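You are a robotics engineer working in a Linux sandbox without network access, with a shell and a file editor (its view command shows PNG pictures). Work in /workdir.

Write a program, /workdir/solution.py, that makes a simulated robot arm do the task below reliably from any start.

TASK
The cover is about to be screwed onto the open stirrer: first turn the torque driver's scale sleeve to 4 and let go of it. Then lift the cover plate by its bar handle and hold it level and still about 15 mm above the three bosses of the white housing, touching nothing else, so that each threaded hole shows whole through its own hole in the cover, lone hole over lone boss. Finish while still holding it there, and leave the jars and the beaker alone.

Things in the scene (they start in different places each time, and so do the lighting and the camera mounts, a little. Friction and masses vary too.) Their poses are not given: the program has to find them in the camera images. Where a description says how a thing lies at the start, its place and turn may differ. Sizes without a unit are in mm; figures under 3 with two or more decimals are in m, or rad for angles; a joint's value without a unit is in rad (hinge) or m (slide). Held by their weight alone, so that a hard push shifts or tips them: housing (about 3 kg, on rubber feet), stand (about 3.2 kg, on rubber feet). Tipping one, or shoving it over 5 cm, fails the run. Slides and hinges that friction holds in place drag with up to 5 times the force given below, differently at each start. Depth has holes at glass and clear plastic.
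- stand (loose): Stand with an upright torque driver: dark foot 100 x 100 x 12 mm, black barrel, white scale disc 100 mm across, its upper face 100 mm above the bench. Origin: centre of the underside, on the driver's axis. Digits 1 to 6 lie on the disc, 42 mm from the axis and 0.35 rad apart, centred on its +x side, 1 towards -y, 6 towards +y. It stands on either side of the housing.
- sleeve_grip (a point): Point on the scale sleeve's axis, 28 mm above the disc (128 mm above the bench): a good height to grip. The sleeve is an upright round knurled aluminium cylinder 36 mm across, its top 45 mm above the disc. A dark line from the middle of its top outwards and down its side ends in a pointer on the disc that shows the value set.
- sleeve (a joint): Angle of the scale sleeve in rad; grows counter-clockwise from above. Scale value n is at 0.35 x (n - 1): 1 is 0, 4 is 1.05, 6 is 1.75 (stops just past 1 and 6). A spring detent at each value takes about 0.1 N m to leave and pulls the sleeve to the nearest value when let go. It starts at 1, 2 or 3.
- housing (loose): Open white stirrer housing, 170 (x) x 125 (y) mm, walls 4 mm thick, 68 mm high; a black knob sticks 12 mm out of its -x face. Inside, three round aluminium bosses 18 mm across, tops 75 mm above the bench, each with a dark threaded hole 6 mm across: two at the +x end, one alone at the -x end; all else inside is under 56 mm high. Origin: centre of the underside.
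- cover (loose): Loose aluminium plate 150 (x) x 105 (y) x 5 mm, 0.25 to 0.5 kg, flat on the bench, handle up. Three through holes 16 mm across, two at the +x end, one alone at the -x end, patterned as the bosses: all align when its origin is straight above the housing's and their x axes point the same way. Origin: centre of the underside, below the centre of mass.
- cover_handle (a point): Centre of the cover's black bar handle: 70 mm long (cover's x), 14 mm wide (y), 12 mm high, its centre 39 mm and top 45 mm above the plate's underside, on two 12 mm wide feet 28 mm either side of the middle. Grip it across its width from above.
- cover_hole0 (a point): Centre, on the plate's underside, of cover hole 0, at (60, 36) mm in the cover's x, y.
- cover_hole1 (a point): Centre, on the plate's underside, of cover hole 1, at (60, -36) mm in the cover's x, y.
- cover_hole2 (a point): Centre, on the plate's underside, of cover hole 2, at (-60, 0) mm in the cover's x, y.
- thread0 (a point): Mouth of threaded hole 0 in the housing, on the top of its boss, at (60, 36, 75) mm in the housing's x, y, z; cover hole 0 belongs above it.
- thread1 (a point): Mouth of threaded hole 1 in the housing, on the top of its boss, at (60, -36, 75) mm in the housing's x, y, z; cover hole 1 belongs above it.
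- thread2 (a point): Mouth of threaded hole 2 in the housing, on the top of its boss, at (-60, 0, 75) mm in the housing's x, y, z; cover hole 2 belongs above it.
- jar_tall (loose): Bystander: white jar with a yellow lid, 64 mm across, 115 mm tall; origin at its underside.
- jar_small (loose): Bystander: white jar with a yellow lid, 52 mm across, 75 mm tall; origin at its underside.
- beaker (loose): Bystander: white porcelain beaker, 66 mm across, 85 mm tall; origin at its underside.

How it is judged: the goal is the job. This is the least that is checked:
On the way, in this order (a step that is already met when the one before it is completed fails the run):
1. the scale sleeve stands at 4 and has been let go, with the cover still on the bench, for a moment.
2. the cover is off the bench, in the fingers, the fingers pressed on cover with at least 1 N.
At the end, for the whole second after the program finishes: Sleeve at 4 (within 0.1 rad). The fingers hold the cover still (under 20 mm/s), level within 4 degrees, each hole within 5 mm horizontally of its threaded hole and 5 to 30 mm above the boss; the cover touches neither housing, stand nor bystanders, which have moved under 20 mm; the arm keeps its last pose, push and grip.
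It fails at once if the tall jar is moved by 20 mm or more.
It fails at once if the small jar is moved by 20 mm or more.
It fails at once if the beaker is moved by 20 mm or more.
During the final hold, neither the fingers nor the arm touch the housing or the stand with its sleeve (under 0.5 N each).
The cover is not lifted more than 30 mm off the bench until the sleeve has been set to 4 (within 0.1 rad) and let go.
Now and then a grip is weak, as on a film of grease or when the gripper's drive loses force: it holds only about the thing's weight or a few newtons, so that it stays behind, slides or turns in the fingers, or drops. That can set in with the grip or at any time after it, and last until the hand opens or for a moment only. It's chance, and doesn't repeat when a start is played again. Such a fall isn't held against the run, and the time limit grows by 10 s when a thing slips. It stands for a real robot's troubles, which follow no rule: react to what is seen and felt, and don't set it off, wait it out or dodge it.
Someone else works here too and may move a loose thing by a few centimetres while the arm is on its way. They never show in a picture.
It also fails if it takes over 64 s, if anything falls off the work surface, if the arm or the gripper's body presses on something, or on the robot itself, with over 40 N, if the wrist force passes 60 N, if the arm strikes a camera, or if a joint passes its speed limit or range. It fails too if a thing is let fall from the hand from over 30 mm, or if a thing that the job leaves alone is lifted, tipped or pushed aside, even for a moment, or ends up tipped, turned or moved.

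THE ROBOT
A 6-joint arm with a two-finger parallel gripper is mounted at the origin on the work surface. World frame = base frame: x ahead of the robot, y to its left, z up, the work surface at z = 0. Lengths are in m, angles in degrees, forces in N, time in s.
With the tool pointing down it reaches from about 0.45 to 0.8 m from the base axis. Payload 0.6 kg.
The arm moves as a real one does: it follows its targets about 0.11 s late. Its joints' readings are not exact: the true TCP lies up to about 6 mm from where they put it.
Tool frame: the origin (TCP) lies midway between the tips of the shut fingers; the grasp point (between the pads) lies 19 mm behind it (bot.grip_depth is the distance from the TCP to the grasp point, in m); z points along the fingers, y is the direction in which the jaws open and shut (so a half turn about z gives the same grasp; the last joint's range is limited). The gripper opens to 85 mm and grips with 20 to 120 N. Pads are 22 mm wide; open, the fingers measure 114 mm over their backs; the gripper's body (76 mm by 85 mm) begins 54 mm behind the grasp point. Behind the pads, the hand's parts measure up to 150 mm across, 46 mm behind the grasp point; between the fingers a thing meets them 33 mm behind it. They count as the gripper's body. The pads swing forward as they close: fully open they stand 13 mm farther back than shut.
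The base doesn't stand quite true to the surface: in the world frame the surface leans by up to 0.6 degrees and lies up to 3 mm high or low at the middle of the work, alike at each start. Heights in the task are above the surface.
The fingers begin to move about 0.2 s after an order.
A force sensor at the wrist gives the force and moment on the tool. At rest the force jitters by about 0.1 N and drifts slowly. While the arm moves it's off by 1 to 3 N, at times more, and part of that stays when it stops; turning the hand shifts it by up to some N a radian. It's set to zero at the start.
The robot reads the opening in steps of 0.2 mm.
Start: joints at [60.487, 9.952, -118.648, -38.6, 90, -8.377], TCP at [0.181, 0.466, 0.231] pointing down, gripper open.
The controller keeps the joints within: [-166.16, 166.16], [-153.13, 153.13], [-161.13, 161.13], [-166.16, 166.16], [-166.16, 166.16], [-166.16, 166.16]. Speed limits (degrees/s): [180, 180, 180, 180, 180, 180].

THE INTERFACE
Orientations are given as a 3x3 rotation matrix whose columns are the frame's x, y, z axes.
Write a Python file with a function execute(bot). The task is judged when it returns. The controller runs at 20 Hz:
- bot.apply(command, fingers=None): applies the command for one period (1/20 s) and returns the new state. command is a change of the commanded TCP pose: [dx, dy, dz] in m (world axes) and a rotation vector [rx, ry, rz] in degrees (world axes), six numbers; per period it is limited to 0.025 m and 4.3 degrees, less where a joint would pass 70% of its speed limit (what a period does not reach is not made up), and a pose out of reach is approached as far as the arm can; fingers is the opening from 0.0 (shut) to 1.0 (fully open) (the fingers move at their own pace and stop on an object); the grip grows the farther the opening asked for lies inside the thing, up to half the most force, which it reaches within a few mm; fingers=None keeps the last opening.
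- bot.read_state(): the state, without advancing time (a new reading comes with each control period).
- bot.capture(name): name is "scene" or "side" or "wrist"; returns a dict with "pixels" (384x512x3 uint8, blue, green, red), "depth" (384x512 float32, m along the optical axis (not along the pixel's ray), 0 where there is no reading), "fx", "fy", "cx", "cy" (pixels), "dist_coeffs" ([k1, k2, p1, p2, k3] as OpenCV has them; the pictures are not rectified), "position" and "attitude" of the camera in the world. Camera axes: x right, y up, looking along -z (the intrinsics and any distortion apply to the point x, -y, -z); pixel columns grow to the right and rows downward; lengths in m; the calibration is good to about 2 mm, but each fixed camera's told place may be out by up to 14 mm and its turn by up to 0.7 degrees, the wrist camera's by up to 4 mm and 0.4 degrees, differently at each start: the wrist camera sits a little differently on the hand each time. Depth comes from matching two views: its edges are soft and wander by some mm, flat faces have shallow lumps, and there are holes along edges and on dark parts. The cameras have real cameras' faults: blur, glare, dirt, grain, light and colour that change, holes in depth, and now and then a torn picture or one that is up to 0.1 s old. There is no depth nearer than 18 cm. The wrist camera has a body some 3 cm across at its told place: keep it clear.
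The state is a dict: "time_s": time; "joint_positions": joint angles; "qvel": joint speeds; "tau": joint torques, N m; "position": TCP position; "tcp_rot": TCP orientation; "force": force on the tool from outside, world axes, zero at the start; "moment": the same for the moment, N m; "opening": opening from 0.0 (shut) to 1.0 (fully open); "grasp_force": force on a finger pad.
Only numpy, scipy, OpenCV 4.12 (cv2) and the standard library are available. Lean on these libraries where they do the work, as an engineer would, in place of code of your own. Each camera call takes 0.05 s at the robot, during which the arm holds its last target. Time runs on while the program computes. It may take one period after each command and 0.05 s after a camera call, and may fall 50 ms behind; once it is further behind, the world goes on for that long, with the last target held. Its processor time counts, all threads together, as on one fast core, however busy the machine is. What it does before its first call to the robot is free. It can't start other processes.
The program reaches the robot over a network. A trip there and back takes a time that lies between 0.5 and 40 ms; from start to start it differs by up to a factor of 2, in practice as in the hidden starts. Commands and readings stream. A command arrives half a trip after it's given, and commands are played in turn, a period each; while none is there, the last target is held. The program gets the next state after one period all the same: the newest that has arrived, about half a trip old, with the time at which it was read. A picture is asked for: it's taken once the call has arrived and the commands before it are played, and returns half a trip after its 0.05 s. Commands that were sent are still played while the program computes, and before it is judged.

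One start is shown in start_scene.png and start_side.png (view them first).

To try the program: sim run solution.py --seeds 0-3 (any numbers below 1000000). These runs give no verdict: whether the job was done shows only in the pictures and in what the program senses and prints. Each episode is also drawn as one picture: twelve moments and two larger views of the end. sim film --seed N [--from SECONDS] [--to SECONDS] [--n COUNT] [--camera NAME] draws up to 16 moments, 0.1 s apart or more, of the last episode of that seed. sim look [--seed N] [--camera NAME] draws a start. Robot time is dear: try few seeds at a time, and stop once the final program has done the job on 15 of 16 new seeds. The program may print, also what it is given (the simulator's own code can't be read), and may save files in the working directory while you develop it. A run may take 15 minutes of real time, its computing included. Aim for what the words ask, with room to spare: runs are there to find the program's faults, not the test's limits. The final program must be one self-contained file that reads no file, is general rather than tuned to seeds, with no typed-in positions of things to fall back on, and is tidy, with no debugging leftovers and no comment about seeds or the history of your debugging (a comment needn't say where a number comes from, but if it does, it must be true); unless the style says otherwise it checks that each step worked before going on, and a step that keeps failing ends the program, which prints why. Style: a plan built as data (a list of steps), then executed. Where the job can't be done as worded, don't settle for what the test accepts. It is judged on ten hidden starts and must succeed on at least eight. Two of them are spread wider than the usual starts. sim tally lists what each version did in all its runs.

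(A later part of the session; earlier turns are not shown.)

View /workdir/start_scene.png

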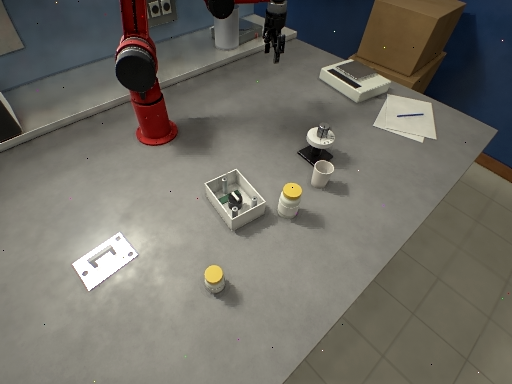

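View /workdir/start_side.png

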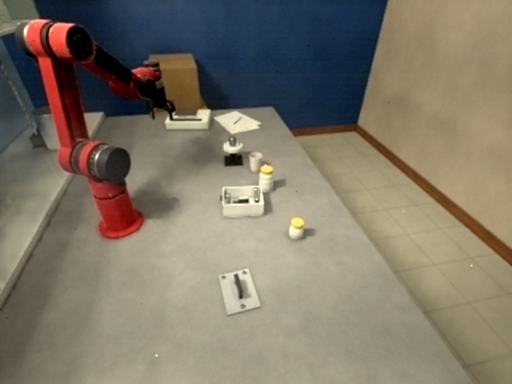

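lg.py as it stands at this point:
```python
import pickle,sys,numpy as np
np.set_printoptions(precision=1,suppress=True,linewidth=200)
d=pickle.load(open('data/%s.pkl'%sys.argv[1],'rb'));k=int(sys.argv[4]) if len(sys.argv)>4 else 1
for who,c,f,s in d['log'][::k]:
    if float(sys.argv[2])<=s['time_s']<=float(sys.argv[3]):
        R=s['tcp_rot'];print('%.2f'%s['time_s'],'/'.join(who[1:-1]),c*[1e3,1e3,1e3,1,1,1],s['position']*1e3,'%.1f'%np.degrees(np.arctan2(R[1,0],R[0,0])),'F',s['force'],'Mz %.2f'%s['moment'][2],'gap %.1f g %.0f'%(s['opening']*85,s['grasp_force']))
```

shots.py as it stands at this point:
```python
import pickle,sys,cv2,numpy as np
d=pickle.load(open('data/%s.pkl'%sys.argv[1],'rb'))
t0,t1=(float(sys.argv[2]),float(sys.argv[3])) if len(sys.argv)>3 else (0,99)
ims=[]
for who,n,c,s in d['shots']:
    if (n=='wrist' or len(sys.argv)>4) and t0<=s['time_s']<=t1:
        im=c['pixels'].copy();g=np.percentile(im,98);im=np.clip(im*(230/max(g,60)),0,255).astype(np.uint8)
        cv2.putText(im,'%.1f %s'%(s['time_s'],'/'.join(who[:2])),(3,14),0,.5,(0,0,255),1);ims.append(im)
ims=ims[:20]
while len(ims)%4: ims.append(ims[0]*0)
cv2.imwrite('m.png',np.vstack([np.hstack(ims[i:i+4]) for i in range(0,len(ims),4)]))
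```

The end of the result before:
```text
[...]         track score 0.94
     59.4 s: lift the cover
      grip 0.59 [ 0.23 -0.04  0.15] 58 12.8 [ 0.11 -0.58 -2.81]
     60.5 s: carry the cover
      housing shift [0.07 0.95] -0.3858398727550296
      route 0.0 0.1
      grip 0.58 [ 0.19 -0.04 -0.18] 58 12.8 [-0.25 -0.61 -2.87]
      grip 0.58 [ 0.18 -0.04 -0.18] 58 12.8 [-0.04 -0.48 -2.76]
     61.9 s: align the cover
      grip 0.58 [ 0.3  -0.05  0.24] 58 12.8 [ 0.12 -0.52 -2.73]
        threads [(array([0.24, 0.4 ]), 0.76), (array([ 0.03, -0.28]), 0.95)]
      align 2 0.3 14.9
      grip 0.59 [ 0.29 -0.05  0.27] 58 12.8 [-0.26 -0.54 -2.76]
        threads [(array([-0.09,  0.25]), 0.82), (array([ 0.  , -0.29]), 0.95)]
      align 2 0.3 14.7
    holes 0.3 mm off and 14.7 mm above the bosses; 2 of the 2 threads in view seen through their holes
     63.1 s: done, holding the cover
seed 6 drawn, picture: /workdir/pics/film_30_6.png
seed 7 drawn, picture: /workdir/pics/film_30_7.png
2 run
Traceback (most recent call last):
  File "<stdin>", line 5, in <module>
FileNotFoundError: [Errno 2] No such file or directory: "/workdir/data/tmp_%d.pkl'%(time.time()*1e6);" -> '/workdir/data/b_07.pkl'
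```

```bash
cd /workdir; rm -f data/tmp_*; python3 lg.py b_06 22.0 26.4 2 | cut -c1-170; python3 shots.py b_06 22 54
```

View /workdir/m.png

```text
22.00 close_on_handle/feel_towards/move [0. 0. 0. 0. 0. 0.] [572.2 253.8  17.4] -100.8 F [-0.5 -0.7 -0.3] Mz 0.02 gap 68.0 g 0
22.10 close_on_handle/feel_towards/settle/wait [0. 0. 0. 0. 0. 0.] [572.1 253.8  17.3] -100.8 F [-0.6 -0.5 -0.3] Mz 0.02 gap 68.0 g 0
22.20 close_on_handle/feel_towards/settle/wait [0. 0. 0. 0. 0. 0.] [572.1 253.8  17.4] -100.8 F [-0.5 -0.5  0.1] Mz 0.02 gap 68.0 g 0
22.38 close_on_handle/set_gap/wait [0. 0. 0. 0. 0. 0.] [572.  253.8  17.2] -100.8 F [-0.6 -0.9 -0.1] Mz 0.02 gap 68.0 g 0
22.48 close_on_handle/set_gap/wait [0. 0. 0. 0. 0. 0.] [572.  253.8  17.2] -100.8 F [-0.5 -0.8  0.1] Mz 0.02 gap 68.0 g 0
22.57 close_on_handle/set_gap/wait [0. 0. 0. 0. 0. 0.] [572.  253.8  17.2] -100.8 F [-0.5 -0.6 -0.3] Mz 0.04 gap 64.6 g 0
22.68 close_on_handle/set_gap/wait [0. 0. 0. 0. 0. 0.] [572.  253.8  17.1] -100.8 F [-0.5 -0.5 -0.2] Mz 0.02 gap 50.1 g 0
22.77 close_on_handle/set_gap/wait [0. 0. 0. 0. 0. 0.] [572.  253.8  17.1] -100.8 F [-0.7 -0.7 -0.4] Mz 0.02 gap 35.1 g 0
22.88 close_on_handle/set_gap/wait [0. 0. 0. 0. 0. 0.] [572.  253.8  17.1] -100.8 F [-0.7 -0.8 -0.2] Mz 0.02 gap 19.8 g 0
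22.98 close_on_handle/set_gap/wait [0. 0. 0. 0. 0. 0.] [572.3 253.8  17.4] -100.8 F [-1.1 -1.   4.2] Mz 0.03 gap 12.6 g 62
23.14 feel_towards/move [0.  0.  0.3 0.  0.  0. ] [572.2 253.9  17.4] -100.8 F [-0.6 -0.7  0.5] Mz 0.01 gap 12.6 g 61
23.24 feel_towards/move [0.  0.  1.7 0.  0.  0. ] [572.2 253.8  17.3] -100.8 F [ 0.1 -0.9 -0. ] Mz 0.03 gap 13.1 g 37
23.34 feel_towards/move [0. 0. 3. 0. 0. 0.] [570.7 253.3  17.6] -100.8 F [-0.4 -0.8 -3.2] Mz 0.03 gap 13.3 g 33
23.44 feel_towards/move [0. 0. 3. 0. 0. 0.] [570.5 253.4  22.4] -100.8 F [-1.  -0.9 -3.1] Mz 0.02 gap 13.3 g 28
23.54 feel_towards/move [0.  0.  1.7 0.  0.  0. ] [572.1 253.8  30.3] -100.8 F [-0.5 -1.2 -1.3] Mz 0.03 gap 13.3 g 22
23.64 feel_towards/move [0.  0.  0.3 0.  0.  0. ] [572.4 254.   35.3] -100.8 F [ 0.2 -0.7 -1.5] Mz 0.03 gap 12.6 g 31
23.74 feel_towards/move [0. 0. 0. 0. 0. 0.] [572.1 253.8  36.9] -100.8 F [-0.3 -0.7 -2.3] Mz 0.03 gap 12.3 g 32
23.84 feel_towards/move [0. 0. 0. 0. 0. 0.] [571.9 253.8  37. ] -100.8 F [-0.3 -0.2 -1.9] Mz 0.03 gap 12.3 g 32
23.94 feel_towards/settle/wait [0. 0. 0. 0. 0. 0.] [571.9 253.8  37. ] -100.8 F [-0.1 -0.6 -1.8] Mz 0.03 gap 12.3 g 32
24.04 feel_towards/settle/wait [0. 0. 0. 0. 0. 0.] [571.9 253.8  37. ] -100.8 F [-0.2 -0.7 -1.8] Mz 0.03 gap 12.3 g 32
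24.14 feel_towards/settle/wait [0. 0. 0. 0. 0. 0.] [571.9 253.8  37. ] -100.8 F [-0.1 -0.5 -1.7] Mz 0.03 gap 12.3 g 32
24.38 feel_towards/move [ 0.   0.  -0.5  0.   0.   0. ] [571.8 253.7  37. ] -100.8 F [-0.1 -0.7 -1.8] Mz 0.03 gap 12.3 g 32
24.48 feel_towards/move [ 0.   0.  -1.2  0.   0.   0. ] [571.9 253.8  37. ] -100.8 F [-1.1 -1.1 -0.9] Mz 0.03 gap 12.3 g 32
24.57 feel_towards/move [ 0.   0.  -1.5  0.   0.   0. ] [572.9 254.2  36.8] -100.8 F [-1.5 -1.   3.8] Mz 0.03 gap 12.3 g 33
24.68 feel_towards/move [ 0.   0.  -1.5  0.   0.   0. ] [573.1 254.2  33.9] -100.8 F [-0.6 -0.5  4.3] Mz 0.03 gap 12.3 g 42
24.77 feel_towards/move [ 0.   0.  -1.5  0.   0.   0. ] [573.1 254.1  30.5] -100.8 F [-0.6 -0.7  5.6] Mz 0.04 gap 12.3 g 50
24.88 feel_towards/move [ 0.   0.  -1.5  0.   0.   0. ] [572.7 253.6  26.5] -100.9 F [ 1.  -1.1  3.2] Mz 0.03 gap 13.1 g 33
24.98 feel_towards/move [ 0.   0.  -1.2  0.   0.   0. ] [572.2 253.5  22.7] -100.9 F [ 1.3 -1.   3.2] Mz 0.02 gap 13.1 g 33
25.07 feel_towards/move [ 0.   0.  -0.5  0.   0.   0. ] [572.1 253.4  19.7] -100.9 F [ 1.2 -0.6  3.4] Mz 0.03 gap 13.3 g 33
25.18 feel_towards/move [ 0.  0.  0. -0. -0.  0.] [571.9 253.4  17.8] -100.9 F [ 0.9 -0.4  3.2] Mz 0.02 gap 13.3 g 33
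25.27 feel_towards/move [ 0.  0.  0.  0.  0. -0.] [571.9 253.4  17.4] -100.9 F [ 0.4 -0.9  3.3] Mz 0.01 gap 13.3 g 33
25.38 feel_towards/move [0. 0. 0. 0. 0. 0.] [571.9 253.4  17.4] -100.9 F [ 0.2 -1.   3.3] Mz 0.01 gap 13.3 g 33
25.48 feel_towards/settle/wait [0. 0. 0. 0. 0. 0.] [571.9 253.4  17.4] -100.9 F [ 0.2 -1.   3.3] Mz 0.03 gap 13.3 g 33
25.57 feel_towards/settle/wait [0. 0. 0. 0. 0. 0.] [571.9 253.4  17.4] -100.9 F [ 0.2 -1.1  3.1] Mz 0.01 gap 13.3 g 33
25.68 set_gap/wait [0. 0. 0. 0. 0. 0.] [571.9 253.4  17.4] -100.9 F [-0.3 -1.1  3.3] Mz 0.03 gap 13.3 g 33
25.77 set_gap/wait [0. 0. 0. 0. 0. 0.] [571.9 253.4  17.4] -100.9 F [-0.3 -1.2  3.2] Mz 0.02 gap 13.3 g 33
25.88 set_gap/wait [0. 0. 0. 0. 0. 0.] [571.5 253.5  17. ] -100.9 F [-0.3 -0.8  0.4] Mz 0.03 gap 16.7 g 0
25.98 set_gap/wait [0. 0. 0. 0. 0. 0.] [570.8 253.8  16.2] -100.8 F [-0.5 -0.8  0. ] Mz 0.03 gap 31.4 g 0
26.07 set_gap/wait [0. 0. 0. 0. 0. 0.] [570.9 253.7  16.3] -100.8 F [-0.5 -1.  -0.1] Mz 0.04 gap 46.4 g 0
26.18 set_gap/wait [0. 0. 0. 0. 0. 0.] [571.  253.8  16.4] -100.8 F [-0.4 -0.8 -0.3] Mz 0.03 gap 59.0 g 0
26.27 set_gap/wait [0. 0. 0. 0. 0. 0.] [571.3 253.8  16.6] -100.8 F [-0.2 -0.9 -0.2] Mz 0.03 gap 59.5 g 0
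26.38 hover/rise/move [ 0.   0.   0.6 -0.   0.  -0. ] [571.3 253.8  16.6] -100.8 F [-0.5 -0.6 -0.3] Mz 0.01 gap 59.5 g 0
```

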